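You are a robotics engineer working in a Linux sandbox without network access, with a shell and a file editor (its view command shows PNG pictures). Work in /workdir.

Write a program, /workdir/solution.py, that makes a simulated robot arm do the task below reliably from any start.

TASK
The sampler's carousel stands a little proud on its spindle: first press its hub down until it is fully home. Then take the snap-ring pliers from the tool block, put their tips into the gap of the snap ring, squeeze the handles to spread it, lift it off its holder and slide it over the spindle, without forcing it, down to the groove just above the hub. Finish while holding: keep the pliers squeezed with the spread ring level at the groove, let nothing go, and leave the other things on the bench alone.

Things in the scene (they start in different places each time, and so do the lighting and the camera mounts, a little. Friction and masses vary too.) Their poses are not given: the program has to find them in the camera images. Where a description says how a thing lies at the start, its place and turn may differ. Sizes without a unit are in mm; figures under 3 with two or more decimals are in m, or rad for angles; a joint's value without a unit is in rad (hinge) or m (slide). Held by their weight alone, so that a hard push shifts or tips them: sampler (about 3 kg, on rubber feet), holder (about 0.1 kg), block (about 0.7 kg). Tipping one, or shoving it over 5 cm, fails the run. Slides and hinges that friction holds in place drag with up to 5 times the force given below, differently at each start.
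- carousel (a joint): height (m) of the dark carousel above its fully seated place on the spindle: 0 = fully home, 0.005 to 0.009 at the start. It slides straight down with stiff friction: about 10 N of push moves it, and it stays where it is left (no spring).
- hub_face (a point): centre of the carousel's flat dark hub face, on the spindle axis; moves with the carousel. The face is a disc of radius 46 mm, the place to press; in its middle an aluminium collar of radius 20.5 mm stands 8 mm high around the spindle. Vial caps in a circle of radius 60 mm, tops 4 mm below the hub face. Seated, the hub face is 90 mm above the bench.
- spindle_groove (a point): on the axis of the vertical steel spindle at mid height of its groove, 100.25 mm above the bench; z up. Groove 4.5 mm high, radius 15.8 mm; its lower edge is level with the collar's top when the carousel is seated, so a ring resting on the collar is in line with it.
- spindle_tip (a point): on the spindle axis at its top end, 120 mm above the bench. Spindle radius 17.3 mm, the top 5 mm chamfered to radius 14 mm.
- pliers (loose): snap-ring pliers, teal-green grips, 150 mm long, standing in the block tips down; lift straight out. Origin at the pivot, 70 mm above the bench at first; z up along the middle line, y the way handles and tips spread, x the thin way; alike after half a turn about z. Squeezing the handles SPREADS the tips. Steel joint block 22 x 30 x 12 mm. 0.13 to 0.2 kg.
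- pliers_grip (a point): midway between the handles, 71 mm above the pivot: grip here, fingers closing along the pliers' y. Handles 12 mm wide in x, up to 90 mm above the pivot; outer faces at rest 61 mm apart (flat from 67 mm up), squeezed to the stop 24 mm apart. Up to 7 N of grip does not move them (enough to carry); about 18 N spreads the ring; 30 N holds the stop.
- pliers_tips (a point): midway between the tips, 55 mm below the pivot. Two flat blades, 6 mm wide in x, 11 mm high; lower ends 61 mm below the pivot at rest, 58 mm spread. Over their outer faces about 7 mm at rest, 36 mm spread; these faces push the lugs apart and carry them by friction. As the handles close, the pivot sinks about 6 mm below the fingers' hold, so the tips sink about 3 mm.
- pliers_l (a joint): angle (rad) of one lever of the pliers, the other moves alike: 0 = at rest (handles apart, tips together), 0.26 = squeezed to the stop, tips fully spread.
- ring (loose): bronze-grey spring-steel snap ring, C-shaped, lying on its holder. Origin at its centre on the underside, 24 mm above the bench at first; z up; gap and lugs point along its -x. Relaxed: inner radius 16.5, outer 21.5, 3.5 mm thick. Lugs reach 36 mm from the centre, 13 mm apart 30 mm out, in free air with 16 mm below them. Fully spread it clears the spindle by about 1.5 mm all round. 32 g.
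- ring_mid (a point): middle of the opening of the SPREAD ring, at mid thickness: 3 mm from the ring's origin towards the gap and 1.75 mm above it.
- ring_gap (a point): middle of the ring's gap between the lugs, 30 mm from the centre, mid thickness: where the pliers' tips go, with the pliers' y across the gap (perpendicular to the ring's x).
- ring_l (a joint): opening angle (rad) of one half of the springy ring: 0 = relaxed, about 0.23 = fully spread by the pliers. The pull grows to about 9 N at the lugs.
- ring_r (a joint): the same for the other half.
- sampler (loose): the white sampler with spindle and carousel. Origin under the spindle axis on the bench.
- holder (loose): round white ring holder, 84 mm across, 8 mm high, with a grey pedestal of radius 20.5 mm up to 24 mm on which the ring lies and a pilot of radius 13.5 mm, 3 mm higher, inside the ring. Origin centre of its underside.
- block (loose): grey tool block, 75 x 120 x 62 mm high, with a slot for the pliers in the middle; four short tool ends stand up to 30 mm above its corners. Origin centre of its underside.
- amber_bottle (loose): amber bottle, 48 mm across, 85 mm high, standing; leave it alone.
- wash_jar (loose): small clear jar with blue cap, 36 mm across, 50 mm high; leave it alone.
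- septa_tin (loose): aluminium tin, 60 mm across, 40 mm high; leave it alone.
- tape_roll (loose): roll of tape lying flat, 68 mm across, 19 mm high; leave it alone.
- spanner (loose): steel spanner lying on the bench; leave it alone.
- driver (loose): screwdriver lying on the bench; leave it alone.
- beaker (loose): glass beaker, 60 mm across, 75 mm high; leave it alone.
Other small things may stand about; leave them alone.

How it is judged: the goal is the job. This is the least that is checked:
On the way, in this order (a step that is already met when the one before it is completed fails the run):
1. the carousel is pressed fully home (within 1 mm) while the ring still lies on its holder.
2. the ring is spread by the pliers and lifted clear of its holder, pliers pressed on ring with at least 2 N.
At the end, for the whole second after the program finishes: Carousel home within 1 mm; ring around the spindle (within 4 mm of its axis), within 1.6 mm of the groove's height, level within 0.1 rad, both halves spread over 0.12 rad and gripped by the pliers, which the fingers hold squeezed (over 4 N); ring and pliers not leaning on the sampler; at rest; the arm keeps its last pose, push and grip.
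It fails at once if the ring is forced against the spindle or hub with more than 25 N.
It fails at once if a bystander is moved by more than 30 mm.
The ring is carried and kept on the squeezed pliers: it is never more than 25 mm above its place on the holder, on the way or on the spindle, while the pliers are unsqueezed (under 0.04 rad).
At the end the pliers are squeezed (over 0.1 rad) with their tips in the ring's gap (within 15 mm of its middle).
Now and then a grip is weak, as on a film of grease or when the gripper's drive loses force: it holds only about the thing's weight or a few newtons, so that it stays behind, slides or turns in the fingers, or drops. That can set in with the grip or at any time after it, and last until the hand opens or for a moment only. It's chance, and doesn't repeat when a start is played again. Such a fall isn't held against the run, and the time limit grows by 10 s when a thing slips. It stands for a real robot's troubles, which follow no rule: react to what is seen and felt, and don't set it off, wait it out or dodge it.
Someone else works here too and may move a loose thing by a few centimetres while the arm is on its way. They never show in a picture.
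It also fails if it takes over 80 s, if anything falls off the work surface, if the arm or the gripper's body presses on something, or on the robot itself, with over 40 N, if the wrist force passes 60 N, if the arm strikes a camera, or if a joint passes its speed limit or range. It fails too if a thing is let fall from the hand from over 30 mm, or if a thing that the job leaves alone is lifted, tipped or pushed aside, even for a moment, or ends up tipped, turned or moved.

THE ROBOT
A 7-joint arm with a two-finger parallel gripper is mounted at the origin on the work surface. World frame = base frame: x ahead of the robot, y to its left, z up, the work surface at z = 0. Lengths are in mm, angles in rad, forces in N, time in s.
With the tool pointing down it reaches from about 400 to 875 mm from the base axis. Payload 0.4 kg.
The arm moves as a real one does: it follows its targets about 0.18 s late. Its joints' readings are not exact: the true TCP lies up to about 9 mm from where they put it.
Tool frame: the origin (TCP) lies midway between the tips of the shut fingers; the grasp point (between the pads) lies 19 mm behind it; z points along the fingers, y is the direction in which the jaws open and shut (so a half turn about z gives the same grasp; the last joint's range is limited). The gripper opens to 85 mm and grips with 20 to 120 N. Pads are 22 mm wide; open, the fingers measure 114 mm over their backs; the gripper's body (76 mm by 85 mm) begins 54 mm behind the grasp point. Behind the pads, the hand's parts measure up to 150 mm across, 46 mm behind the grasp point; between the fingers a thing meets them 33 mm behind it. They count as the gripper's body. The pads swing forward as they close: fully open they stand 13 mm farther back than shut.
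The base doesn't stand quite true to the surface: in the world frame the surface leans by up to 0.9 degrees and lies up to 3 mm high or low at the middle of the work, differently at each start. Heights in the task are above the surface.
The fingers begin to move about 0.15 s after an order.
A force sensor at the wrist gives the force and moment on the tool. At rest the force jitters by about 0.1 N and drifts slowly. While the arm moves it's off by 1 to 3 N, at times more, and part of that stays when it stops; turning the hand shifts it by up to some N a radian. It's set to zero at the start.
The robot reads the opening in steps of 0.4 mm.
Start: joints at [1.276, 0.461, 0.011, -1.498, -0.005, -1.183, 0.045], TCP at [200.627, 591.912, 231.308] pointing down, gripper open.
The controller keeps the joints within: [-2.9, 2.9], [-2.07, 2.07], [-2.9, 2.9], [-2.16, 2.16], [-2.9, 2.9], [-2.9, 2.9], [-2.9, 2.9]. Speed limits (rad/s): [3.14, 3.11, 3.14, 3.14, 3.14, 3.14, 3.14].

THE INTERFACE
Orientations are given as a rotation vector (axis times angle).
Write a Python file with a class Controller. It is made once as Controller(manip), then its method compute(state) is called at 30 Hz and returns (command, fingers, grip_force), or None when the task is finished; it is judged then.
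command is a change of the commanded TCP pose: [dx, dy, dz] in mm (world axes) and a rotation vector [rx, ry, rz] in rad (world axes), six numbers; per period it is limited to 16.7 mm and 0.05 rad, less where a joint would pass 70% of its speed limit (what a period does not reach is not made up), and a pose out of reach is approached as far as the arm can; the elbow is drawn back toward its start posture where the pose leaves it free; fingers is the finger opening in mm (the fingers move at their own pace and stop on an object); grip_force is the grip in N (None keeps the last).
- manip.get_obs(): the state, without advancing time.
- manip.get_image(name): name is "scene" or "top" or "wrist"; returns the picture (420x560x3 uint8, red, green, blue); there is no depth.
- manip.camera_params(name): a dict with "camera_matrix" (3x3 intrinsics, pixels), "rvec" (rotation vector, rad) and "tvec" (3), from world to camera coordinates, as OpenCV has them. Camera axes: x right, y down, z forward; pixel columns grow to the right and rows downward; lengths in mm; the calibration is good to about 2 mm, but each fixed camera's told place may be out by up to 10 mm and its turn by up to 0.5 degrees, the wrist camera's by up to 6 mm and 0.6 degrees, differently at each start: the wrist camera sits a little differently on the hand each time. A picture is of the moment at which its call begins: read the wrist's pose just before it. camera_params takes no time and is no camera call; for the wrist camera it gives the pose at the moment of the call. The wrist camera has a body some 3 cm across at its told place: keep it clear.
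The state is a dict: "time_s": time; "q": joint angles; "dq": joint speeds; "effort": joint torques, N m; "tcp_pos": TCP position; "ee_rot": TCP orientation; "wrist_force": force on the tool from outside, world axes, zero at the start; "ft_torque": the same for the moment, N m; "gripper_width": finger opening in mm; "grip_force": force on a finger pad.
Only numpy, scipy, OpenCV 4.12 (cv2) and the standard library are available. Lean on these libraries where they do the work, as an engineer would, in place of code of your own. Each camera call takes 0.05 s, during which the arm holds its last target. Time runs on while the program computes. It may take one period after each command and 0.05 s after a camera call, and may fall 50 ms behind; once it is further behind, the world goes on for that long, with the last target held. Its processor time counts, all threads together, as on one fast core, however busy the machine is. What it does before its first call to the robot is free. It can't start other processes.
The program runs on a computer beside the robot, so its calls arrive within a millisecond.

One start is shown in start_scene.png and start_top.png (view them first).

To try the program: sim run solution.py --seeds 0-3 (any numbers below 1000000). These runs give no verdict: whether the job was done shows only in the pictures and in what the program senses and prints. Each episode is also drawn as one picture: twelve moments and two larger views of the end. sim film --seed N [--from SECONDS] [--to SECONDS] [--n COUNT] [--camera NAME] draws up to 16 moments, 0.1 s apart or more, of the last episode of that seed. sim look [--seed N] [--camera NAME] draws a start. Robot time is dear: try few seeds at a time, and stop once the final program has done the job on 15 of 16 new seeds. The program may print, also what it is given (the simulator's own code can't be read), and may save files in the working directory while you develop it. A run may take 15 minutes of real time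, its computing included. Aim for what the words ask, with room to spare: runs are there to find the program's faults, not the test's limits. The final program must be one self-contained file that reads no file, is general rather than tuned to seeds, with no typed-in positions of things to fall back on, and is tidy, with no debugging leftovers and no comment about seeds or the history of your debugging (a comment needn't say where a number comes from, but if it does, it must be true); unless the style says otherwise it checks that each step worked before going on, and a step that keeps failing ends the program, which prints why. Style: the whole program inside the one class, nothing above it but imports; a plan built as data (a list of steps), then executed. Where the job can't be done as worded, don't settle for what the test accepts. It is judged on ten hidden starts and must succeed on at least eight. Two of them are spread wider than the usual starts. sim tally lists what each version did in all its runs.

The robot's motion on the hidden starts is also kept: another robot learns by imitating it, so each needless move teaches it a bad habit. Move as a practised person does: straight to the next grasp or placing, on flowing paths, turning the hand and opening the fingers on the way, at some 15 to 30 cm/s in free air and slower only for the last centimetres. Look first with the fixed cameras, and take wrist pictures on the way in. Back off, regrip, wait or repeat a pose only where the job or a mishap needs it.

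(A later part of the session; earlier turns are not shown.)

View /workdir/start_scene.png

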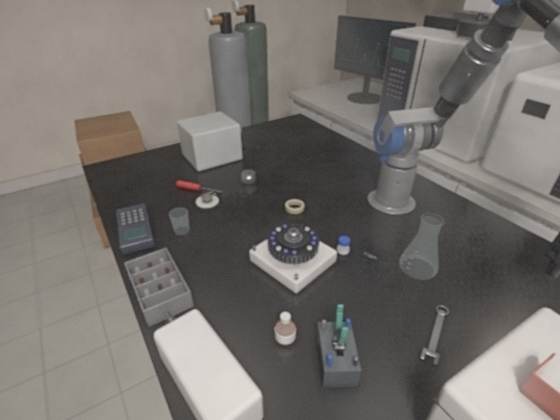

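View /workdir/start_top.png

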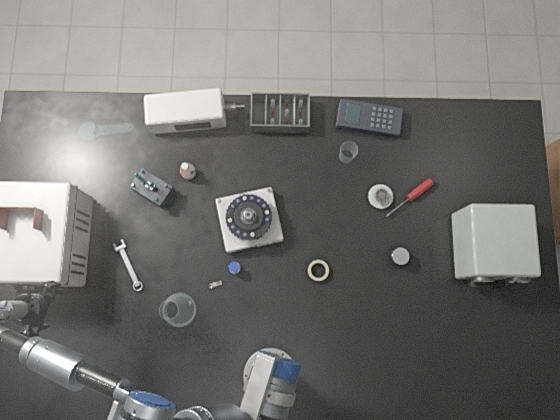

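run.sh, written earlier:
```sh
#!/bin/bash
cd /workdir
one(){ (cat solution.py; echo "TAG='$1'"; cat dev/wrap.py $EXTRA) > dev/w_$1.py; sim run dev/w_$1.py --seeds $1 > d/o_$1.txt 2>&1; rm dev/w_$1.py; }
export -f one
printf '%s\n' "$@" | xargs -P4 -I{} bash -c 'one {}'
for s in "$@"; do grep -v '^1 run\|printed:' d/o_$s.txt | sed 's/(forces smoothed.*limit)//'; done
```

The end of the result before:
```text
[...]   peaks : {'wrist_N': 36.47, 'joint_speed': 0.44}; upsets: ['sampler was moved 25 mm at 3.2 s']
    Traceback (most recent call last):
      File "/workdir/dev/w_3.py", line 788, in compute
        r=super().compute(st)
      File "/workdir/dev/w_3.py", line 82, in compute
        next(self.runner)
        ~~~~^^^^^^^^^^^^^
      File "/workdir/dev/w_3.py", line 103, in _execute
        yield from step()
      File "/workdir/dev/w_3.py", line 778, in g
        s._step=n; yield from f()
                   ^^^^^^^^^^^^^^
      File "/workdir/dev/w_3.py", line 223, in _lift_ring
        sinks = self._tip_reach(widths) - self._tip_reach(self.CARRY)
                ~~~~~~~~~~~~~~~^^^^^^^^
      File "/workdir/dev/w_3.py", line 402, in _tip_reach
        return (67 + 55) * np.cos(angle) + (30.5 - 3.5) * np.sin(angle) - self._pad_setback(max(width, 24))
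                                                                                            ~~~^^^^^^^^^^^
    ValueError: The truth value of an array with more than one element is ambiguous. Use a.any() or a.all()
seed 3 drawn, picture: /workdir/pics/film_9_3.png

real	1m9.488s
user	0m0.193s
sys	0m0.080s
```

```bash
cd /workdir; sed -i 's/self._pad_setback(max(width, 24))/self._pad_setback(width)/' solution.py; for s in 0 1 2 3; do echo == $s; python3 -m dev.ev $s 'spot|carou'; python3 -m dev.ev $s 'see_pliers' | tail -3|head -2; python3 -m dev.ev $s 'held_pl' | sed -n '1p;10p;20p';  python3 -m dev.ev $s 'see_ring|tips' | tail -6|head -5; done; python3 -m dev.sh 1 0 45 60 70 80 80b 90
```

View /workdir/d/m.png

```text
== 0
0.00 1 spot_sampler z231 [492.0 0.000 93.0 0.000] 42ms
0.00 1 spot_ring z231 [424.0 306.7 25.8 -0.873] 75ms
0.00 1 spot_pliers z231 [538.5 -343.5 70.0 0.524] 43ms
6.33 23 carousel_height z88 -0.8999999999999981 0ms
mount [3.5 2.0 -2.4]
9.68 38 see_pliers z117 [538.1 -335.6 63.0 0.448 0.034 0.007 -0.492 0.326] 19ms
9.82 39 see_pliers z112 [538.3 -335.7 63.2 0.448 0.032 0.006 -0.589 0.315] 15ms
10.51 40 see_held_pliers z111 [0.595 2.0 -43.9 0.016 0.024 0.012 -0.916 0.451] 13ms
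12.46 49 see_held_pliers z273 [-0.765 2.0 -43.9 -0.001 0.027 0.033 -0.866 0.601] 7ms
14.62 59 see_held_pliers z144 [-0.671 2.3 -43.4 0.011 0.032 0.036 -1.3 0.650] 11ms
15.28 62 see_ring z134 [410.8 306.9 7.9 410.5 306.2 25.7 -0.742 0.000 0.000 0.000 0.821 3.0] 31ms
15.28 62 see_tips z134 [-1.3 3.5 -101.6 0.543] 0ms
15.49 63 see_ring z131 [410.8 306.9 7.7 410.4 306.2 25.4 -0.741 0.000 0.000 0.000 0.857 3.1] 27ms
15.49 63 see_tips z131 [-1.3 3.5 -101.6 0.574] 0ms
15.68 64 see_ring z128 [410.8 306.9 7.6 410.5 306.2 25.3 -0.739 0.000 0.000 0.000 0.839 3.1] 30ms
== 1
0.00 1 spot_sampler z231 [444.0 -15.0 93.0 0.000] 46ms
0.00 1 spot_ring z231 [632.0 281.3 25.8 3.0] 74ms
0.00 1 spot_pliers z231 [526.5 -402.0 70.0 -0.262] 35ms
6.44 23 carousel_height z87 -0.9999999999999982 3ms
mount [3.0 -4.5 -0.801]
10.01 39 see_pliers z120 [523.5 -418.8 64.9 -0.187 0.003 0.016 -0.297 0.477] 16ms
10.22 40 see_pliers z114 [523.4 -418.9 65.3 -0.182 0.003 0.023 -0.382 0.486] 15ms
10.88 41 see_held_pliers z113 [-0.638 -0.730 -43.4 0.015 -0.003 0.034 -0.621 0.479] 8ms
12.82 50 see_held_pliers z274 [-0.713 -0.431 -44.1 0.017 0.006 0.032 -0.290 0.460] 14ms
14.99 60 see_held_pliers z143 [-1.4 -0.468 -43.7 0.006 0.008 0.039 -0.753 0.493] 7ms
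24.52 104 see_tips z131 [-22.0 8.9 -100.5 0.298] 4ms
24.74 105 see_ring z131 [640.1 266.3 -1.0 0.731 -2.8 -32.4 0.044 -0.019 0.067 -1.2 1.4] 19ms
24.74 105 see_tips z131 [-22.0 8.9 -100.5 0.290] 0ms
24.96 106 see_ring z131 [640.2 266.2 -0.832 -1.4 -2.2 -36.7 0.027 -0.015 0.072 -0.889 0.980] 23ms
24.96 106 see_tips z131 [-22.8 8.9 -100.5 0.282] 4ms
== 2
0.00 1 spot_sampler z231 [492.0 -93.0 93.0 0.000] 48ms
0.00 1 spot_ring z231 [580.0 296.7 25.8 -0.698] 76ms
0.00 1 spot_pliers z231 [390.0 -391.5 70.0 -0.393] 31ms
6.92 27 carousel_height z84 0.400000000000003 0ms
mount [4.5 0.500 0.611]
10.06 41 see_pliers z115 [380.8 -399.9 59.4 -0.315 0.012 0.015 -0.760 0.247] 19ms
10.24 42 see_pliers z109 [380.8 -399.8 59.5 -0.318 0.014 0.017 -0.838 0.245] 16ms
10.89 43 see_held_pliers z106 [-1.0 0.362 -43.2 0.003 0.008 0.032 -0.807 0.463] 8ms
12.84 52 see_held_pliers z272 [-1.8 0.817 -44.2 0.014 0.012 0.040 -0.908 0.519] 7ms
15.01 62 see_held_pliers z149 [-1.6 1.0 -44.2 0.003 0.016 0.032 -0.994 0.460] 7ms
16.09 67 see_ring z127 [561.2 294.7 3.7 561.1 293.8 21.4 -0.664 0.000 0.000 0.000 0.946 2.9] 30ms
16.09 67 see_tips z127 [-2.6 1.6 -101.2 0.647] 3ms
16.31 68 see_ring z124 [561.1 294.7 3.5 561.1 293.9 21.3 -0.653 0.000 0.000 0.000 0.893 2.9] 23ms
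16.31 68 see_tips z124 [-2.6 1.6 -101.2 0.646] 4ms
16.43 69 see_ring z122 [561.2 294.7 3.7 561.1 293.9 21.5 -0.652 0.000 0.000 0.000 0.875 2.9] 33ms
== 3
0.00 1 spot_sampler z231 [615.0 -141.0 93.0 0.000] 43ms
0.00 1 spot_ring z231 [485.3 212.7 25.8 -0.785] 71ms
0.00 1 spot_pliers z231 [429.0 -234.0 70.0 -0.131] 31ms
7.06 26 carousel_height z82 -0.2999999999999976 0ms
mount [0.000 0.000 -3.4]
9.76 38 see_pliers z112 [423.2 -225.0 60.7 -0.043 0.015 0.002 -1.1 0.408] 15ms
9.88 39 see_pliers z108 [423.1 -225.0 60.5 -0.042 0.016 0.004 -1.0 0.370] 11ms
10.56 40 see_held_pliers z105 [4.4 -1.4 -31.2 0.060 -0.014 0.011 -1.7 1.1] 11ms
12.51 49 see_held_pliers z269 [3.9 -1.1 -31.4 0.047 -0.012 0.014 -1.6 1.4] 15ms
14.68 59 see_held_pliers z124 [2.7 -0.253 -32.8 0.067 0.002 0.036 -2.0 1.5] 15ms
14.68 59 see_ring z124 [479.9 224.3 -0.018 479.8 224.0 17.7 -0.713 0.000 0.000 0.000 0.929 2.6] 21ms
14.68 59 see_tips z124 [-0.999 1.5 -99.9 0.522] 3ms
14.89 60 see_ring z120 [479.9 224.3 -0.178 479.8 224.0 17.6 -0.709 0.000 0.000 0.000 0.893 2.7] 26ms
14.89 60 see_tips z120 [-0.999 1.5 -99.9 0.541] 0ms
15.04 61 see_ring z118 [479.9 224.3 -0.234 479.8 224.1 17.5 -0.705 0.000 0.000 0.000 0.911 2.7] 23ms
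```

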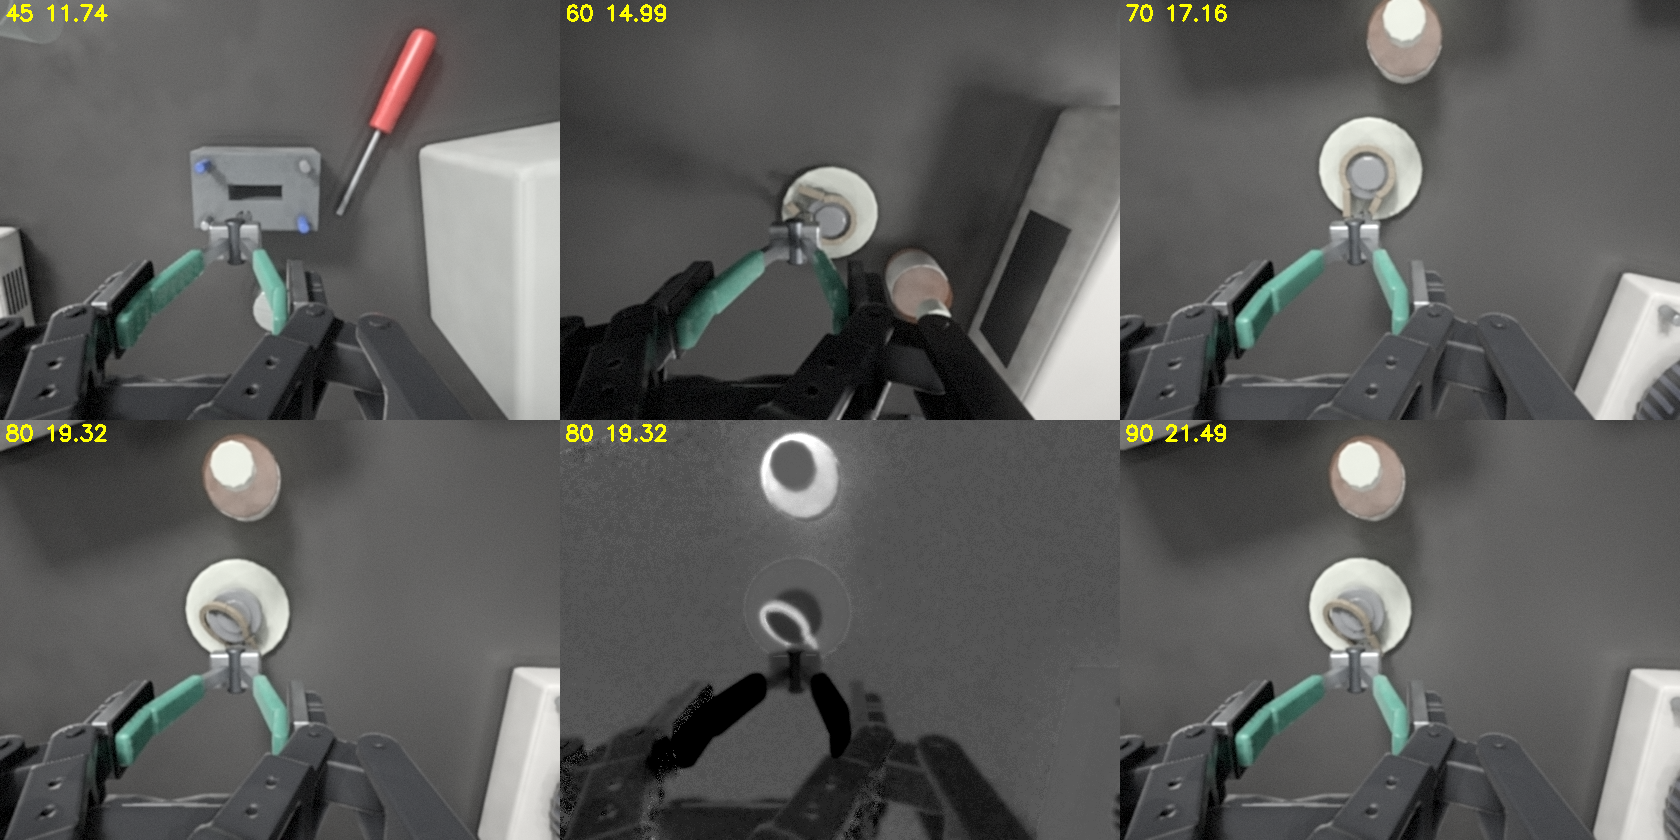

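```bash
cd /workdir; python3 -m dev.ev 1 'tips|see_ring' | head -34; python3 - <<'E'
from dev.u import *
rows=[]
for s,k,kc in((0,62,23),(1,70,23),(2,66,27),(3,59,26)):
    D=load(s);c,view=ctl(D);v=view(k);im=D['shot'][k][4][...,::-1]
    a=cv2.resize(im[190:360,100:340],(565,400));t=cv2.resize(np.clip(c._teal(v)*700+30,0,255).astype('u1')[190:360,100:340],(565,400))
    z=cv2.resize(im[185:235,222:272],(400,400),interpolation=cv2.INTER_CUBIC)
    sp=cv2.resize(D['shot'][kc][4][140:270,150:280,::-1],(400,400),interpolation=cv2.INTER_CUBIC)
    rows.append(np.hstack([a,np.dstack([t]*3),z,sp]))
cv2.imwrite('d/m.png',np.vstack(rows))
E
python3 -m dev.lg 2 5.6 7.1 3
```

View /workdir/d/m.png

```text
14.12 56 see_ring z265 [639.0 266.0 -0.916 639.0 267.1 16.8 -0.219 0.000 0.000 0.000 0.982 1.9] 29ms
14.34 57 see_ring z232 [639.6 266.0 -0.522 639.6 267.0 17.2 -0.204 0.000 0.000 0.000 0.964 2.0] 27ms
14.56 58 see_ring z191 [640.0 266.1 -0.264 640.2 266.8 17.5 -0.198 0.000 0.000 0.000 0.964 2.2] 29ms
14.56 58 see_tips z191 [-3.6 0.527 -100.5 0.577] 0ms
14.78 59 see_ring z160 [640.3 266.2 -1.8 640.6 266.5 15.9 -0.199 0.000 0.000 0.000 0.714 2.2] 31ms
14.78 59 see_tips z160 [-3.6 0.127 -100.5 0.390] 0ms
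14.99 60 see_ring z143 [640.3 266.3 -2.1 640.6 266.4 15.7 -0.203 0.000 0.000 0.000 0.804 2.4] 22ms
14.99 60 see_tips z143 [-9.6 5.1 -100.5 0.184] 0ms
15.21 61 see_ring z134 [640.1 266.4 -1.7 640.6 266.6 16.0 -0.219 0.000 0.000 0.000 0.821 2.4] 30ms
15.21 61 see_tips z134 [-9.0 6.9 -100.5 0.271] 4ms
15.43 62 see_ring z132 [639.9 266.8 0.375 640.4 267.3 18.1 -0.216 0.000 0.000 0.000 0.857 2.5] 27ms
15.43 62 see_tips z132 [-9.0 7.7 -100.5 0.174] 4ms
15.64 63 see_ring z132 [640.0 266.7 0.024 640.3 267.1 17.8 -0.244 0.000 0.000 0.000 0.875 2.4] 31ms
15.64 63 see_tips z132 [-3.6 6.1 -100.5 0.170] 0ms
15.86 64 see_ring z133 [639.9 266.5 -0.024 640.2 267.2 17.7 -0.227 0.000 0.000 0.000 0.839 2.4] 35ms
15.86 64 see_tips z133 [2.4 1.5 -100.5 0.114] 0ms
16.07 65 see_ring z133 [640.0 266.4 -0.281 640.2 267.0 17.5 -0.217 0.000 0.000 0.000 0.911 2.3] 31ms
16.07 65 see_tips z133 [-3.6 6.7 -100.5 0.218] 0ms
16.29 66 see_ring z133 [640.0 266.3 -0.072 640.2 266.9 17.7 -0.215 0.000 0.000 0.000 0.893 2.4] 30ms
16.29 66 see_tips z133 [-3.4 6.1 -100.5 0.316] 0ms
16.51 67 see_ring z133 [640.0 266.2 -0.246 640.2 266.9 17.5 -0.213 0.000 0.000 0.000 0.929 2.4] 27ms
16.51 67 see_tips z133 [-3.6 6.3 -100.5 0.257] 0ms
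16.73 68 see_ring z132 [640.0 266.1 -0.637 640.1 266.8 17.1 -0.213 0.000 0.000 0.000 0.964 2.4] 30ms
16.73 68 see_tips z132 [-4.2 6.7 -100.5 0.276] 0ms
16.94 69 see_ring z132 [639.9 266.0 -1.3 640.1 266.7 16.5 -0.213 0.000 0.000 0.000 1.0 2.6] 31ms
16.94 69 see_tips z132 [-4.2 6.9 -100.5 0.242] 1ms
17.16 70 see_ring z131 [639.9 265.9 -1.4 640.2 266.6 16.3 -0.240 0.000 0.000 0.000 0.982 2.6] 29ms
17.16 70 see_tips z131 [-9.8 4.9 -100.5 0.126] 3ms
17.38 71 see_ring z131 [640.0 265.9 -1.5 640.2 266.7 16.2 -0.227 0.000 0.000 0.000 1.0 2.6] 27ms
17.38 71 see_tips z131 [-9.8 8.9 -100.5 0.168] 3ms
17.59 72 see_ring z130 [640.0 265.9 -1.8 640.2 266.8 15.9 -0.233 0.000 0.000 0.000 0.982 2.5] 27ms
17.81 73 see_ring z127 [640.0 265.8 -1.3 640.3 266.7 16.4 -0.249 0.000 0.000 0.000 0.929 2.6] 27ms
17.81 73 see_tips z127 [-15.8 8.7 -100.5 0.287] 0ms
18.02 74 see_ring z126 [640.0 265.8 -1.3 640.1 266.7 16.4 -0.256 0.000 0.000 0.000 0.946 2.6] 33ms
5.62 press [455.8 -86.5 97.7] [-0.1 -0.2 -1.8] [-0.1 -0.3 -1.7 -0.0] [-0.5 -0.2 0.3] 0.0 0.0 0.0
5.72 press [455.8 -86.4 96.4] [-0.2 -0.3 -1.7] [-0.1 -0.3 -1.7 -0.0] [-0.2 -0.3 0.5] 0.0 0.0 0.0
5.83 press [455.8 -86.5 95.0] [-0.1 -0.2 -1.7] [-0.2 -0.4 -1.7 -0.0] [-0.3 -0.3 0.3] 0.0 0.0 0.0
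5.92 press [455.7 -86.6 93.7] [-0.1 -0.1 -1.7] [-0.2 -0.4 -1.7 -0.0] [-1.0 -0.6 0.5] 0.0 0.0 0.0
6.03 press [455.7 -86.7 92.4] [-0.1 -0.1 -1.7] [-0.2 -0.4 -1.7 -0.0] [-0.5 -0.0 0.4] 0.0 0.0 0.0
6.12 press [455.7 -86.7 91.0] [-0.0 -0.0 -1.7] [-0.2 -0.4 -1.7 -0.0] [-0.3 -0.1 0.3] 0.0 0.0 0.0
6.22 press [455.7 -86.7 90.5] [-0.1 -0.0 -2.2] [-0.2 -0.4 -1.7 -0.0] [-3.2 1.5 10.1] 0.0 0.0 4.9
6.33 press [455.7 -86.7 89.5] [-0.1 -0.0 -2.4] [-0.2 -0.4 -1.7 -0.0] [-3.1 1.4 9.9] 0.0 0.0 4.9
6.42 press [455.7 -86.7 88.4] [-0.1 -0.0 -2.3] [-0.2 -0.4 -1.7 -0.0] [-3.2 1.2 9.8] 0.0 0.0 4.9
6.53 press [455.7 -86.6 87.2] [-0.0 -0.1 -2.3] [-0.2 -0.4 -1.7 -0.0] [-3.2 1.1 9.6] 0.0 0.0 4.9
6.62 press [455.7 -86.6 86.1] [-0.0 -0.1 -2.3] [-0.2 -0.4 -1.7 -0.0] [-3.5 1.1 10.0] 0.0 0.0 4.9
6.72 press [455.7 -86.6 85.0] [-0.0 -0.1 -2.3] [-0.2 -0.4 -1.7 -0.0] [-3.2 1.9 9.7] 0.0 0.0 4.9
6.83 press [455.7 -86.6 83.9] [-0.0 -0.1 -2.3] [-0.2 -0.4 -1.7 -0.0] [-2.9 1.6 10.1] 0.0 0.0 4.9
6.92 press [455.7 -86.6 83.6] [-0.0 -0.1 0.9] [-0.2 -0.5 -1.7 -0.0] [-6.5 4.4 27.0] 0.0 0.0 13.3
7.08 press [455.6 -86.7 83.5] [0.0 -0.0 17.6] [-0.2 -0.5 -1.7 0.0] [-5.3 6.5 30.2] 0.0 0.0 15.1
```

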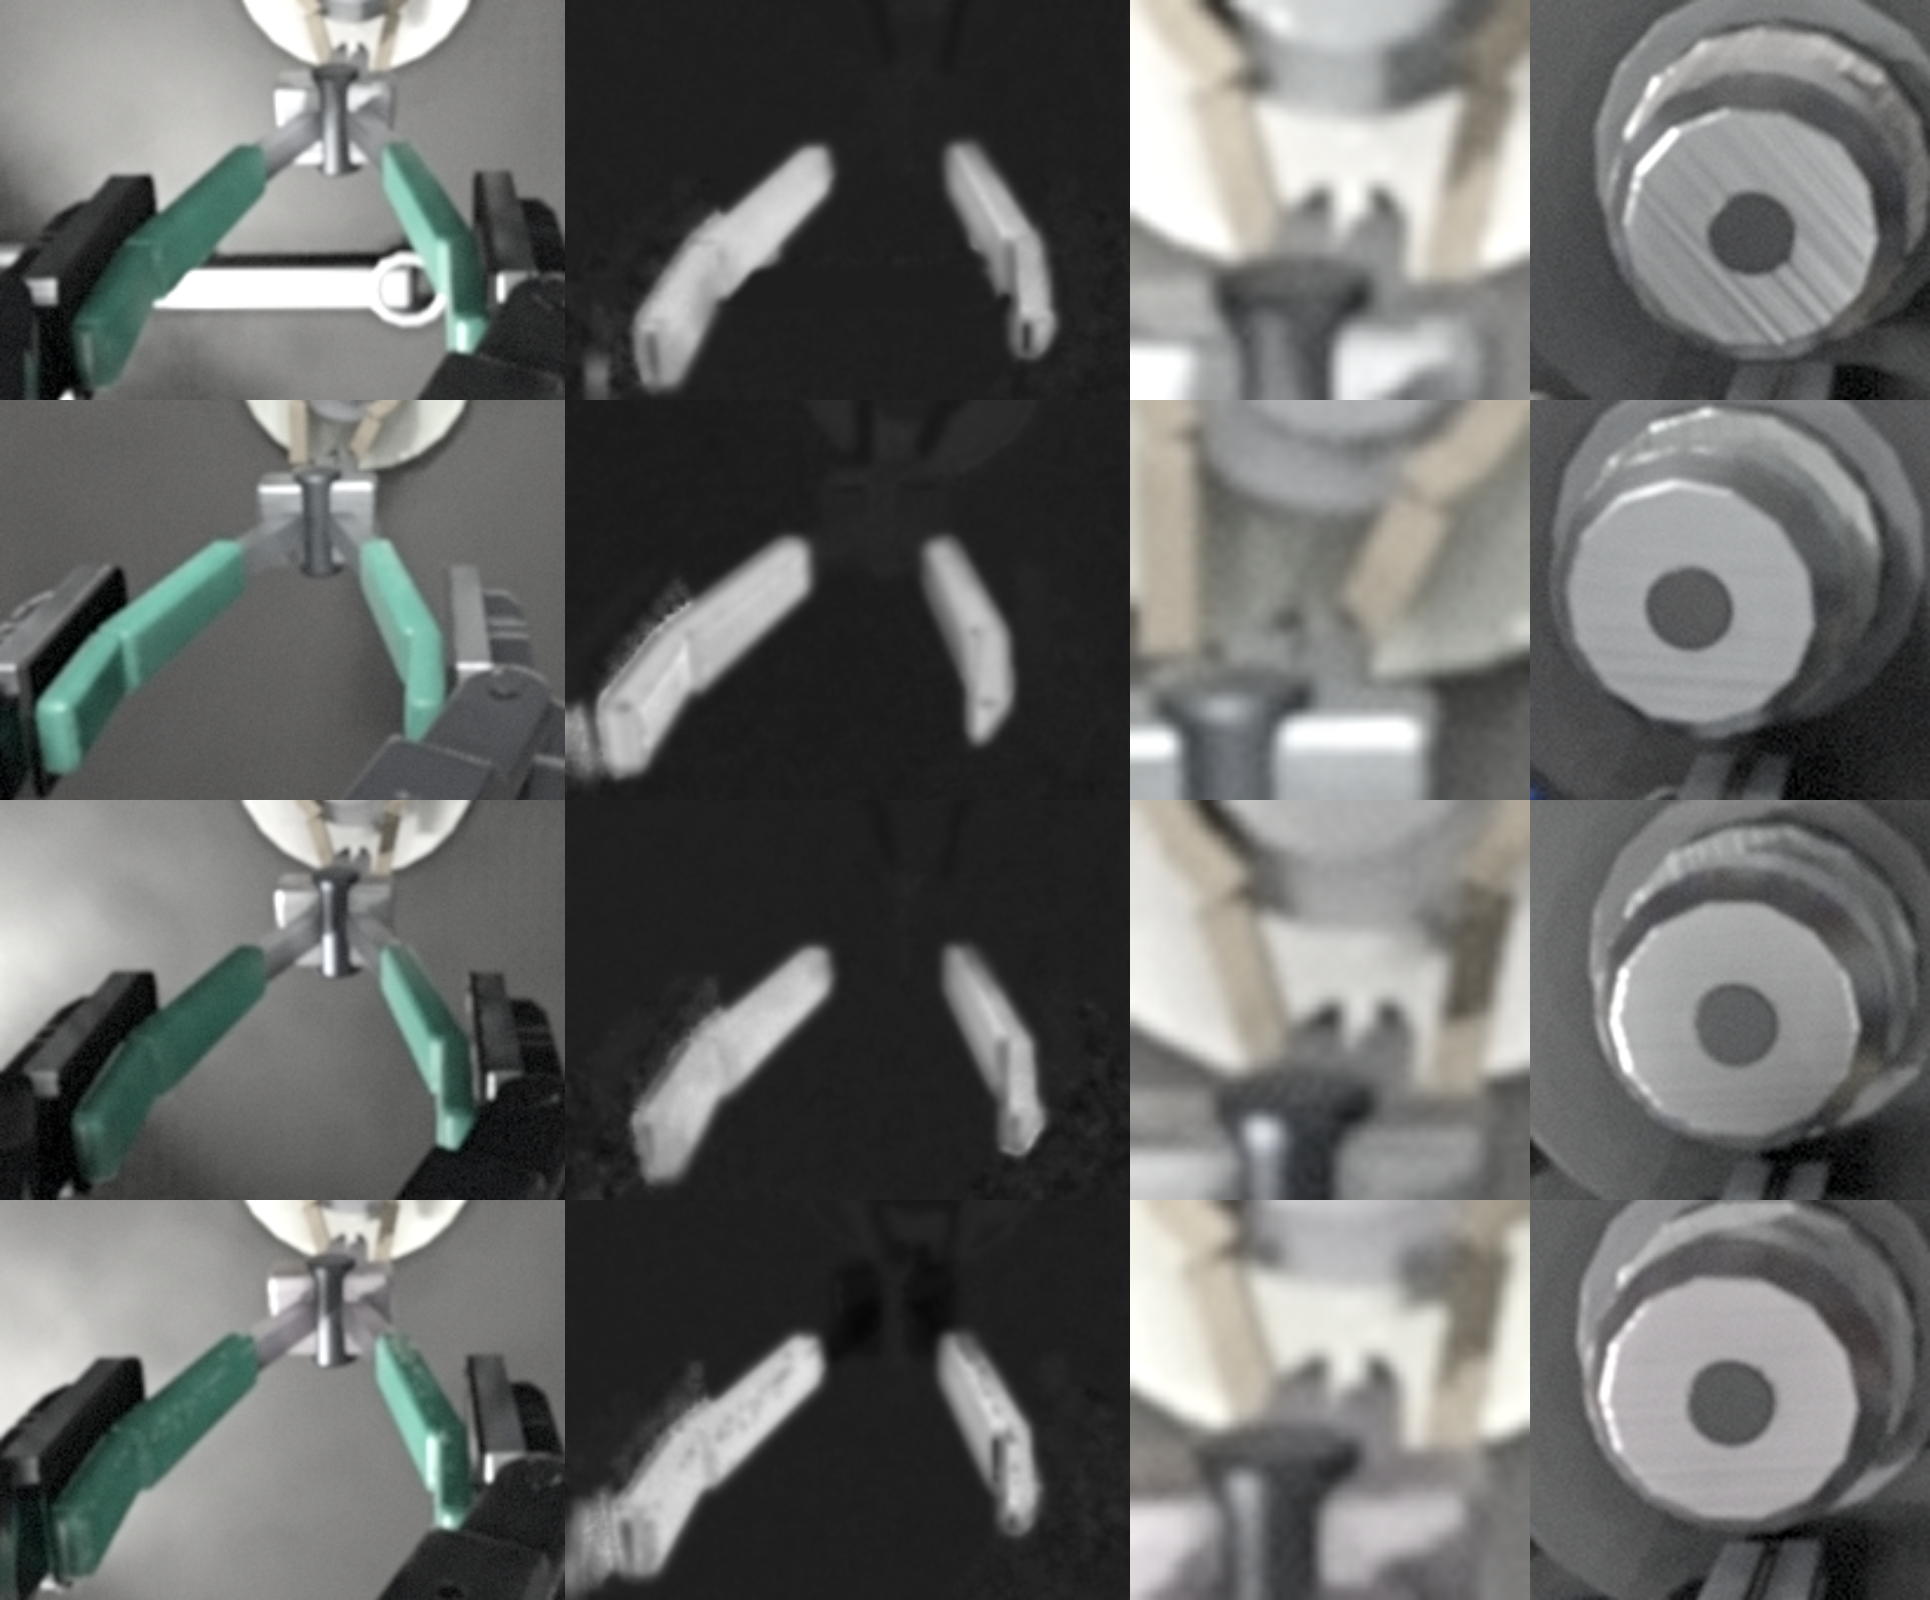

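```bash
cd /workdir; python3 - <<'E'
from dev.ed import Ed
e=Ed()
e.r("for radius in (4.0, 5.0)","for radius in (4.5, 5.2)")
e.r('''        self.held_pliers = self.held_tips = self.held_ring = None  # in the hand frame
''','''        self.held_pliers = self.held_tips = self.held_ring = None  # in the hand frame
        self.pliers_fits, self.tip_fixes, self.ring_fits = deque(maxlen=5), deque(maxlen=5), deque(maxlen=5)
        self.misses = 0
''')
e.r('''        resting = np.ptp(self.targets, axis=0) < [0.8, 0.8, 0.3, 0.01]
        self.trim += resting * 1.2 * self.dt * np.clip(self.target - self._hand_pose(), -4, 4)''',
'''        # Commands are relative, so an error that outlasts the arm's lag is trimmed away.
        resting = np.ptp(self.targets, axis=0) < [1.0, 1.0, 0.3, 0.01]
        self.trim += resting * self.dt * np.clip(self.target - self._hand_pose(), -4, 4)''')
e.r("deque(maxlen=14)","deque(maxlen=18)")
e.r("away = np.hypot(*(aim - self.target)[:2])","away = max(np.hypot(*(aim - self.target)[:2]), 120 * abs(aim[3] - self.target[3]))")
e.f('_settle','''
    def _settle(self, height, tolerance, dwell=0.0):
        """Bring the measured height to a near one, leading the command to overcome the joints' friction."""
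        since = self._now()
        self.velocity[:] = 0
        for _ in self._within(6, "the hand did not settle"):
            error = height - self._hand_pose()[2]
            if abs(error) > tolerance:
                since = self._now()
            elif self._now() - since >= dwell:
                return
            self.target[2] = height + np.clip(1.5 * error, -0.8, 1.5)
            self.trim[2] += 0.3 * self.dt * error
            yield
''')
e.r("yield from self._settle(goal(), 0.8)","yield from self._settle(goal()[2], 0.7)")
a=e.t.index("        height = self._hand_pose()[2] + 0.9");b=e.t.index('        look(self._view("wrist"))\n\n    # ---')
e.t=e.t[:a]+"        yield from self._settle(self._hand_pose()[2] + 0.9, 0.25, 0.4)\n"+e.t[b:]
e.r('''        yield from self._rise(hand[2] + 15, 50)
''','''        self.pliers_fits.clear()
        self.tip_fixes.clear()
        yield from self._rise(hand[2] + 15, 50)
''')
e.r("def _fit_handles(self, view, pose, lever, stiffness)","def _fit_handles(self, view, pose, lever, stiffness, margin)")
e.r("low, high = np.maximum(corners.min(0) - 25, 0).astype(int), np.maximum(corners.max(0) + 25, 0).astype(int)","low, high = np.maximum([corners.min(0) - margin, corners.max(0) + margin], 0).astype(int)")
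e.r("30, 60]))","30, 60]), 25)")
e.f('_see_held_pliers','''
    def _see_held_pliers(self, view):
        """Update the pliers' pose in the hand. The narrow margin keeps out their mirror image in the pads."""
        self.dbg = None
        pose = self._fit_handles(self._in_hand(view), self.held_pliers, self._lever_angle(view.width),
                                 np.zeros(6), (7, 40))
        self.misses = 0 if pose is not None and self.state["grip_force"] > 0.5 else self.misses + 1
        if pose is not None:
            self.pliers_fits.append(pose - [0, 0, 1.2, 0, 0, 0])
            seen = np.median(self.pliers_fits, axis=0)
            seen[2] = np.clip(self.held_pliers[2], seen[2] - 1.5, seen[2] + 1.5)
            self.held_pliers = seen
        self.held_tips = self._place(self.held_pliers, np.array([0, 0, self.BLADE_MID]))
        if self.tip_fixes:
            self.held_tips += np.median(self.tip_fixes, axis=0)
        return self.dbg
''')
e.r("grid = self._grid(self.held_tips, 6, 5, 0.2)","expected = self._place(self.held_pliers, np.array([0, 0, self.BLADE_MID]))\n        grid = self._grid(expected, 3, 2, 0.2)")
e.r('''        if score.max() > 0.15:
            self.held_tips = grid[self._peak(score)]
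        return np.r_[grid[self._peak(score)], score.max()]''','''        if score[1:-1, 1:-1].max() == score.max() > 0.3:
            self.tip_fixes.append(grid[self._peak(score)] - expected)
        return np.r_[grid[self._peak(score)], grid[self._peak(score)] - expected, score.max()]''')
e.r("np.array([x, y, self.RING_Z]), 4))","np.array([x, y, self.RING_Z]), 4, 1.2))")
e.r("base + rise, 3)","base + rise, 3, np.pi)")
e.r("def _search_ring(self, view, centre, reach)","def _search_ring(self, view, centre, reach, turn_reach)")
e.r("`centre`, in any turn, that","`centre` that")
e.r("np.linspace(-np.pi, np.pi, 72, endpoint=False)","np.arange(-turn_reach, turn_reach, 0.09)")
e.r('''        score = self._sample(view, self._bronze(view), places + lines).reshape(len(places), len(yaws), -1).mean(2)
        place, turn = self._peak(score)''','''        bronze = self._sample(view, self._bronze(view), places + lines).reshape(len(places), len(yaws), -1)
        place, turn = self._peak(np.minimum(bronze, np.percentile(bronze, 90)).mean(2))''')
e.f('_see_held_ring','''
    def _see_held_ring(self, view):
        self.dbg = None
        pose = self._fit_band(self._in_hand(view), self.held_ring, [0, 1, 3, 6])
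        if pose is not None:
            self.ring_fits.append(pose)
            self.held_ring = np.median(self.ring_fits, axis=0)
        return self.dbg
''')
e.w()
E
python3 - <<'E'
from dev.u import *
for s in range(4):
    D=load(s);c,view=ctl(D);print(s,c._spot_ring(view(0)).pose);k=0
    for t,i,n,o,_,S in D['ev']:
        if n=='_carousel_height': c.sampler=S['sampler'];print(c._carousel_height(view(i)),c.sampler.axis*100)
        if n=='_see_held_pliers' and k<20:
            if k==0: c.held_pliers=S['held_pliers'];print(c.held_pliers);R=[]
            k+=1;R.append(c._see_held_pliers(view(i)))
    print(np.mean(R,0),np.std(R,0),c.held_tips)
E
dev/run.sh 0 1 2 3
```

```text
0 [422.67 308.    25.75  -0.84]
-0.3999999999999977 [ 2.19 -1.37 99.97]
[  0.31   0.08 -45.61   0.     0.     0.  ]
[ -0.04   2.19 -43.58   0.01   0.03   0.02  -1.11   0.51] [0.66 0.29 0.35 0.01 0.   0.01 0.23 0.11] [  -2.15    3.96 -101.55]
1 [636.   280.    25.75  -0.21]
-0.3999999999999977 [ 2.94 -0.31 99.96]
[  0.44  -0.27 -44.49   0.     0.     0.  ]
[ -0.68  -0.58 -43.55   0.02   0.     0.04  -0.72   0.5 ] [0.68 0.33 0.59 0.02 0.   0.   0.47 0.08] [  -3.67   -0.17 -100.45]
2 [578.67 296.67  25.75  -0.75]
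0.10000000000000275 [ 1.24 -1.09 99.99]
[ -0.16  -0.03 -45.17   0.     0.     0.  ]
[ -1.33   0.81 -43.91   0.01   0.01   0.03  -0.93   0.43] [0.47 0.29 0.44 0.01 0.   0.01 0.13 0.05] [  -3.23    1.92 -101.13]
3 [485.33 212.67  25.75  -0.75]
0.10000000000000275 [ 0.2  -1.58 99.99]
[ -0.4    0.11 -43.87   0.     0.     0.  ]
[  0.36   0.3  -40.18   0.02   0.01   0.02  -1.28   0.94] [0.65 0.56 0.65 0.01 0.01 0.01 0.18 0.2 ] [ -2.03   1.43 -98.32]
seed 0: ran (41.27 s, 0.07 s of it while the program computed)
  peaks : {'wrist_N': 26.16, 'joint_speed': 0.45}
    DBG touch 25.9167 202.40765260007979 -3.962586510262838
    31.9 s, fit ring: the hand did not settle
    DBG touch 38.1333 202.45563068123724 -3.861703237064461
    Done: holding the spread ring at the groove.
seed 0 drawn, picture: /workdir/pics/film_13_0.png
seed 1: ran (37.31 s, 0.09 s of it while the program computed)
  peaks : {'wrist_N': 29.77, 'joint_speed': 0.28}
    20.8 s, lift ring: the handles did not close
    25.8 s, lift ring: the handles did not close
    30.8 s, lift ring: the handles did not close
    35.9 s, lift ring: the handles did not close
    Giving up: 'lift ring' failed 4 times.
seed 1 drawn, picture: /workdir/pics/film_15_1.png
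seed 2: ran (37.72 s, 0.07 s of it while the program computed)
  peaks : {'wrist_N': 32.87, 'joint_speed': 0.44}; upsets: ['sampler was moved 19 mm at 3.3 s']
    21.2 s, lift ring: the handles did not close
    26.2 s, lift ring: the handles did not close
    31.2 s, lift ring: the handles did not close
    36.3 s, lift ring: the handles did not close
    Giving up: 'lift ring' failed 4 times.
seed 2 drawn, picture: /workdir/pics/film_16_2.png
seed 3: ran (36.82 s, 0.07 s of it while the program computed)
  peaks : {'wrist_N': 35.35, 'joint_speed': 0.44}; upsets: ['sampler was moved 25 mm at 3.1 s']
    20.3 s, lift ring: the handles did not close
    25.3 s, lift ring: the handles did not close
    30.4 s, lift ring: the handles did not close
    35.4 s, lift ring: the handles did not close
    Giving up: 'lift ring' failed 4 times.
seed 3 drawn, picture: /workdir/pics/film_14_3.png
```

```bash
cd /workdir; python3 -m dev.lg 0 15.4 19 4; echo;  python3 -m dev.lg 0 23.6 29.5 5;python3 -m dev.ev 0 held_ring | head -22; python3 -m dev.lg 2 16 19.5 6
```

```text
15.42 enter [387.6 322.3 131.4] [-0.3 0.3 -1.7] [0.1 -0.6 -2.6 0.0] [0.3 -2.2 -1.1] 58.5 58.7 8.5
15.60 enter [387.6 322.4 128.5] [-0.3 0.2 -2.0] [0.0 -0.6 -2.7 0.0] [1.0 -2.5 -1.3] 58.5 58.7 8.5
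15.78 lift  [387.4 322.3 125.4] [-0.1 0.3 5.0] [0.0 -0.6 -2.7 0.0] [1.3 -1.6 -2.0] 58.5 58.7 8.5
15.92 lift  [386.6 321.6 125.4] [0.6 1.0 5.0] [0.0 -0.6 -2.7 0.0] [1.0 -1.6 -2.0] 58.5 58.7 8.5
16.05 lift  [385.7 320.8 125.4] [1.5 1.8 4.9] [0.0 -0.6 -2.7 0.0] [0.8 -1.8 -1.6] 58.5 58.7 8.5
16.18 lift  [386.1 321.2 126.3] [1.1 1.4 4.1] [0.0 -0.6 -2.7 0.0] [0.7 -1.9 -1.5] 58.5 58.7 8.5
16.32 lift  [386.8 321.8 127.2] [0.4 0.8 3.2] [0.0 -0.6 -2.7 0.0] [0.7 -1.7 -1.5] 56.9 58.7 8.5
16.45 lift  [387.1 322.1 127.8] [0.1 0.5 2.6] [0.0 -0.6 -2.7 0.0] [0.4 -1.9 -1.7] 56.0 57.5 8.9
16.58 lift  [387.3 322.2 128.2] [-0.1 0.4 2.3] [0.0 -0.6 -2.7 0.0] [0.6 -1.8 -1.7] 55.2 56.7 9.2
16.72 lift  [387.4 322.3 128.6] [-0.2 0.3 2.6] [0.0 -0.6 -2.7 0.0] [0.6 -1.5 -1.6] 54.0 55.9 9.3
16.85 lift  [387.4 322.4 129.1] [-0.2 0.2 2.7] [0.0 -0.6 -2.7 0.0] [0.7 -1.8 -1.7] 52.3 54.7 9.5
16.98 lift  [387.4 322.4 129.6] [-0.2 0.2 2.9] [0.0 -0.6 -2.7 0.0] [0.9 -1.9 -1.4] 50.7 53.1 10.0
17.12 lift  [387.4 322.4 130.1] [-0.2 0.2 3.1] [0.0 -0.6 -2.7 0.0] [0.8 -1.8 -1.5] 49.1 51.5 11.4
17.25 lift  [387.4 322.3 130.6] [-0.2 0.3 3.3] [0.0 -0.6 -2.7 0.0] [0.4 -1.8 -1.7] 47.4 49.9 11.7
17.38 lift  [387.3 322.3 131.1] [-0.1 0.3 3.5] [0.0 -0.6 -2.7 0.0] [0.9 -2.1 -1.9] 45.6 48.3 12.1
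17.52 lift  [387.3 322.3 131.6] [-0.1 0.3 3.0] [0.0 -0.6 -2.7 0.0] [0.7 -1.8 -2.0] 43.8 46.7 12.4
17.65 lift  [387.4 322.4 131.9] [-0.2 0.2 2.7] [0.0 -0.6 -2.7 0.0] [0.7 -1.9 -2.0] 42.7 44.7 12.8
17.78 lift  [387.4 322.4 132.2] [-0.2 0.2 2.4] [0.0 -0.6 -2.7 0.0] [0.7 -1.8 -1.8] 41.8 43.1 13.1
17.92 lift  [387.4 322.4 132.4] [-0.2 0.2 2.2] [0.0 -0.6 -2.7 0.0] [0.7 -1.6 -1.7] 40.9 42.3 13.3
18.05 lift  [387.5 322.4 132.6] [-0.2 0.2 2.0] [0.0 -0.6 -2.7 0.0] [0.8 -1.7 -1.7] 39.9 41.5 13.5
18.18 lift  [387.5 322.4 132.8] [-0.3 0.2 1.7] [0.0 -0.6 -2.7 0.0] [0.9 -1.9 -1.9] 38.7 40.7 13.7
18.32 lift  [387.5 322.5 133.0] [-0.3 0.1 1.5] [0.0 -0.6 -2.7 0.0] [0.9 -1.9 -1.7] 37.6 39.5 13.9
18.45 lift  [387.6 322.5 133.2] [-0.3 0.1 1.3] [0.0 -0.6 -2.7 0.0] [0.6 -1.9 -1.7] 36.4 38.3 14.1
18.58 lift  [387.6 322.5 133.4] [-0.4 0.1 1.2] [0.0 -0.6 -2.7 0.0] [0.8 -1.8 -1.6] 35.0 37.1 14.4
18.72 lift  [387.6 322.6 133.6] [-0.4 0.0 1.0] [0.0 -0.6 -2.7 0.0] [0.8 -1.7 -1.7] 33.7 35.9 14.6
18.85 lift  [387.7 322.6 133.8] [-0.4 -0.0 0.8] [0.0 -0.6 -2.7 0.0] [0.7 -1.7 -1.7] 32.3 34.3 15.0
18.98 lift  [387.7 322.6 134.0] [-0.5 -0.0 0.6] [0.0 -0.6 -2.7 0.0] [0.9 -1.9 -1.9] 25.6 33.1 15.3

23.62 fit r [461.4 14.1 208.9] [0.0 0.0 1.5] [-0.2 -0.4 -2.6 -0.0] [0.7 -1.8 -1.8] 16.0 21.9 44.6
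23.78 fit r [461.3 14.1 208.2] [0.0 0.0 1.6] [-0.2 -0.4 -2.6 -0.0] [1.0 -1.8 -1.4] 16.0 21.9 44.6
23.95 fit r [461.3 14.1 207.6] [0.1 0.0 1.7] [-0.2 -0.4 -2.6 -0.0] [1.1 -1.9 -1.9] 16.0 21.9 44.6
24.12 fit r [461.3 14.1 207.0] [0.1 0.0 1.8] [-0.2 -0.4 -2.6 -0.0] [0.8 -1.7 -1.8] 16.0 21.9 44.6
24.28 fit r [461.3 14.1 206.5] [0.0 0.0 1.8] [-0.2 -0.4 -2.6 -0.0] [1.0 -1.7 -1.5] 16.0 21.9 44.6
24.45 fit r [461.3 14.2 206.0] [0.0 -0.0 1.8] [-0.2 -0.4 -2.6 -0.0] [0.7 -2.1 -1.2] 16.0 21.9 44.6
24.62 fit r [461.4 14.2 205.5] [0.0 -0.0 1.8] [-0.2 -0.4 -2.6 -0.0] [0.7 -1.5 -0.8] 16.0 21.9 44.6
24.78 fit r [461.4 14.2 205.0] [-0.0 -0.0 1.8] [-0.2 -0.4 -2.6 -0.0] [0.2 -1.6 -0.5] 16.0 21.9 44.6
24.95 fit r [461.4 14.2 204.5] [-0.0 -0.0 1.8] [-0.2 -0.4 -2.6 -0.0] [0.6 -1.7 -0.3] 16.0 21.9 44.6
25.12 fit r [461.4 14.1 204.0] [-0.0 0.0 1.8] [-0.2 -0.4 -2.6 -0.0] [0.4 -1.9 -0.0] 16.0 21.9 44.6
25.28 fit r [461.2 14.1 203.4] [0.1 0.1 1.9] [-0.2 -0.4 -2.6 -0.0] [0.4 -2.1 -0.1] 16.0 21.9 44.6
25.45 fit r [461.2 14.0 203.3] [0.2 0.1 1.5] [-0.1 -0.3 -2.6 0.0] [0.1 -2.0 -0.2] 16.0 21.9 44.6
25.62 fit r [461.3 14.1 203.1] [0.1 0.1 1.2] [-0.1 -0.3 -2.6 0.0] [0.1 -2.2 -0.1] 16.0 21.9 44.5
25.78 fit r [461.3 14.1 202.7] [0.0 0.0 1.1] [-0.1 -0.3 -2.6 0.0] [0.0 -1.8 0.2] 16.0 21.9 44.5
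25.95 fit r [461.5 14.1 202.4] [-0.2 0.0 2.3] [-0.1 -0.3 -2.6 0.0] [-0.2 -2.0 1.8] 16.0 21.9 44.5
26.12 fit r [461.7 14.1 202.4] [-0.3 0.0 2.3] [-0.1 -0.3 -2.6 0.0] [-0.5 -2.4 1.6] 16.0 21.9 44.5
26.28 fit r [461.6 14.2 202.5] [-0.2 -0.1 1.9] [-0.1 -0.3 -2.5 0.0] [-0.5 -2.1 -0.1] 16.0 21.9 44.4
26.45 fit r [461.6 14.2 202.6] [-0.2 -0.1 1.8] [-0.1 -0.3 -2.5 0.0] [-0.3 -2.4 -0.2] 16.0 21.9 44.4
26.62 fit r [461.5 14.2 202.6] [-0.2 -0.1 1.7] [-0.1 -0.3 -2.4 0.0] [-0.3 -2.3 -0.2] 16.0 21.9 44.4
26.78 fit r [461.5 14.2 202.6] [-0.2 -0.1 1.6] [-0.1 -0.3 -2.4 0.0] [-0.1 -2.5 -0.1] 16.0 21.9 44.4
26.95 fit r [461.5 14.2 202.7] [-0.1 -0.1 1.6] [-0.1 -0.3 -2.4 0.0] [-0.3 -2.5 -0.3] 16.0 21.9 44.4
27.12 fit r [461.5 14.2 202.7] [-0.1 -0.1 1.6] [-0.1 -0.3 -2.3 0.0] [-0.2 -2.2 -0.5] 16.0 21.9 44.4
27.28 fit r [461.5 14.2 202.7] [-0.1 -0.1 1.6] [-0.1 -0.3 -2.3 0.0] [-0.3 -2.3 -0.2] 16.0 21.9 44.4
27.45 fit r [461.5 14.2 202.7] [-0.1 -0.1 1.5] [-0.1 -0.3 -2.3 0.0] [-0.3 -2.4 -0.3] 16.0 21.9 44.4
27.62 fit r [461.5 14.2 202.7] [-0.1 -0.1 1.5] [-0.1 -0.3 -2.3 0.0] [-0.2 -2.2 -0.3] 16.0 21.9 44.4
27.78 fit r [461.5 14.2 202.7] [-0.1 -0.1 1.5] [-0.1 -0.3 -2.2 0.0] [-0.1 -2.1 -0.2] 16.0 21.9 44.4
27.95 fit r [461.5 14.2 202.7] [-0.1 -0.1 1.4] [-0.1 -0.3 -2.2 0.0] [-0.0 -2.4 -0.1] 16.0 21.9 44.4
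28.12 fit r [461.5 14.2 202.7] [-0.1 -0.1 1.4] [-0.1 -0.3 -2.2 0.0] [-0.3 -2.3 -0.2] 16.0 21.9 44.4
28.28 fit r [461.4 14.2 202.8] [-0.1 -0.1 1.4] [-0.1 -0.3 -2.1 0.0] [-0.4 -2.2 -0.2] 16.0 21.9 44.4
28.45 fit r [461.5 14.2 202.8] [-0.1 -0.1 1.4] [-0.1 -0.3 -2.1 0.0] [-0.3 -2.2 -0.2] 16.0 21.9 44.4
28.62 fit r [461.4 14.2 202.8] [-0.1 -0.1 1.3] [-0.1 -0.3 -2.1 0.0] [-0.2 -2.2 -0.3] 16.0 21.9 44.4
28.78 fit r [461.4 14.2 202.8] [-0.1 -0.1 1.3] [-0.1 -0.3 -2.1 0.0] [-0.2 -2.2 -0.3] 16.0 21.9 44.4
28.95 fit r [461.4 14.2 202.8] [-0.1 -0.1 1.3] [-0.1 -0.3 -2.0 0.0] [-0.0 -2.2 -0.4] 16.0 21.9 44.4
29.12 fit r [461.4 14.2 202.8] [-0.1 -0.1 1.3] [-0.1 -0.3 -2.0 0.0] [0.0 -2.3 -0.4] 16.0 21.9 44.4
29.28 fit r [461.4 14.2 202.8] [-0.1 -0.1 1.2] [-0.1 -0.3 -2.0 0.0] [-0.1 -2.4 -0.5] 16.0 21.9 44.4
29.45 fit r [461.4 14.2 202.8] [-0.1 -0.1 1.2] [-0.1 -0.3 -2.0 0.0] [-0.3 -2.1 -0.4] 16.0 21.9 44.4
19.75 65 see_held_ring z148 [26.1 5.7 -108.7 0.001 0.000 0.000 0.252 0.964 3.0] 10ms
19.97 66 see_held_ring z182 [26.6 6.0 -108.7 0.020 0.000 0.000 0.254 0.946 3.3] 11ms
20.18 67 see_held_ring z229 [26.6 5.9 -108.7 0.012 0.000 0.000 0.252 0.911 3.3] 11ms
20.40 68 see_held_ring z261 [27.5 5.5 -108.7 0.007 0.000 0.000 0.245 0.946 3.3] 11ms
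20.62 69 see_held_ring z274 [27.1 5.4 -108.7 -0.001 0.000 0.000 0.234 0.946 2.3] 11ms
20.83 70 see_held_ring z276 [27.3 5.3 -108.7 0.002 0.000 0.000 0.241 1.0 2.3] 11ms
21.05 71 see_held_ring z276 [26.5 5.6 -108.7 0.019 0.000 0.000 0.245 0.839 2.5] 11ms
21.27 72 see_held_ring z276 [26.8 5.2 -108.7 -0.032 0.000 0.000 0.255 0.768 2.9] 6ms
21.48 73 see_held_ring z262 [26.6 5.6 -108.7 0.017 0.000 0.000 0.247 0.911 3.1] 7ms
21.70 74 see_held_ring z242 [26.0 6.1 -108.7 0.034 0.000 0.000 0.248 0.732 2.8] 11ms
21.92 75 see_held_ring z235 [26.6 5.6 -108.7 0.006 0.000 0.000 0.252 0.607 2.7] 7ms
22.13 76 see_held_ring z229 [27.4 5.4 -108.7 0.008 0.000 0.000 0.250 0.911 2.7] 11ms
22.35 77 see_held_ring z225 [27.4 5.7 -108.7 0.015 0.000 0.000 0.249 0.839 2.5] 11ms
22.57 78 see_held_ring z222 [27.6 5.4 -108.7 0.006 0.000 0.000 0.255 0.821 2.2] 11ms
22.78 79 see_held_ring z218 [26.7 6.8 -108.7 0.065 0.000 0.000 0.246 0.750 2.3] 12ms
23.00 80 see_held_ring z215 [26.7 6.6 -108.7 0.058 0.000 0.000 0.248 0.732 2.6] 11ms
31.92 81 see_held_ring z203 [25.3 4.7 -108.7 0.020 0.000 0.000 0.265 0.750 2.5] 11ms
32.13 82 see_held_ring z205 [27.0 6.4 -108.7 0.053 0.000 0.000 0.267 0.857 2.7] 7ms
32.35 83 see_held_ring z223 [27.3 6.6 -108.7 0.047 0.000 0.000 0.247 0.625 2.4] 12ms
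32.57 84 see_held_ring z231 [27.5 5.8 -108.7 0.015 0.000 0.000 0.252 0.929 2.7] 11ms
32.78 85 see_held_ring z231 [27.3 6.0 -108.7 0.030 0.000 0.000 0.248 0.821 2.7] 12ms
33.00 86 see_held_ring z230 [27.5 6.0 -108.7 0.029 0.000 0.000 0.247 0.821 2.6] 7ms
16.02 enter [538.6 308.7 125.8] [0.1 0.2 0.1] [-0.2 -0.5 -4.4 0.0] [-0.4 -0.7 -0.8] 58.5 58.7 8.5
16.32 lift  [538.5 308.8 121.2] [-0.0 0.2 4.5] [-0.2 -0.5 -4.4 0.0] [-0.3 -0.2 -1.5] 58.5 58.7 8.5
16.52 lift  [537.9 308.6 121.1] [0.6 0.4 4.7] [-0.2 -0.5 -4.4 0.0] [-0.2 -0.3 -1.4] 58.5 58.7 8.5
16.72 lift  [537.1 308.1 121.1] [1.4 0.9 4.7] [-0.2 -0.5 -4.4 0.0] [-0.3 -0.3 -1.6] 58.5 58.7 8.5
16.92 lift  [537.8 308.6 121.8] [0.7 0.5 4.0] [-0.2 -0.5 -4.4 0.0] [-0.3 -0.5 -1.3] 58.5 58.7 8.5
17.12 lift  [538.2 308.8 122.0] [0.3 0.3 3.8] [-0.2 -0.5 -4.4 0.0] [-0.4 0.0 -1.7] 58.5 58.7 8.5
17.32 lift  [538.4 308.9 122.1] [0.1 0.2 3.7] [-0.2 -0.5 -4.4 0.0] [-0.5 -0.2 -1.7] 58.5 58.7 8.5
17.52 lift  [538.4 308.9 122.2] [0.1 0.1 3.6] [-0.2 -0.5 -4.4 0.0] [-0.5 -0.3 -1.5] 58.5 58.7 8.5
17.72 lift  [538.5 308.9 122.2] [0.0 0.1 3.6] [-0.2 -0.5 -4.4 0.0] [-0.5 -0.3 -1.7] 58.5 58.7 8.5
17.92 lift  [538.5 308.9 122.2] [0.0 0.1 3.6] [-0.2 -0.5 -4.4 0.0] [-0.6 -0.4 -1.6] 58.5 58.7 8.5
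18.12 lift  [538.5 308.9 122.2] [0.0 0.1 3.6] [-0.2 -0.5 -4.4 0.0] [-0.3 -0.3 -1.7] 58.5 58.7 8.5
18.32 lift  [538.5 308.9 122.2] [0.0 0.1 3.6] [-0.2 -0.5 -4.4 0.0] [-0.3 -0.3 -1.9] 58.5 58.7 8.5
18.52 lift  [538.5 308.9 122.2] [0.0 0.1 3.6] [-0.2 -0.5 -4.4 0.0] [-0.6 -0.1 -1.8] 58.5 58.7 8.5
18.72 lift  [538.5 308.9 122.2] [0.0 0.1 3.6] [-0.2 -0.5 -4.4 0.0] [-0.5 -0.2 -1.8] 58.5 58.7 8.5
18.92 lift  [538.5 308.9 122.2] [0.0 0.1 3.6] [-0.2 -0.5 -4.4 0.0] [-0.6 -0.2 -1.6] 58.5 58.7 8.5
19.12 lift  [538.5 308.9 122.2] [0.0 0.1 3.6] [-0.2 -0.5 -4.4 0.0] [-0.5 -0.2 -1.7] 58.5 58.7 8.5
19.32 lift  [538.5 308.9 122.2] [0.0 0.1 3.6] [-0.2 -0.5 -4.4 0.0] [-0.4 -0.1 -1.5] 58.5 58.7 8.5
```

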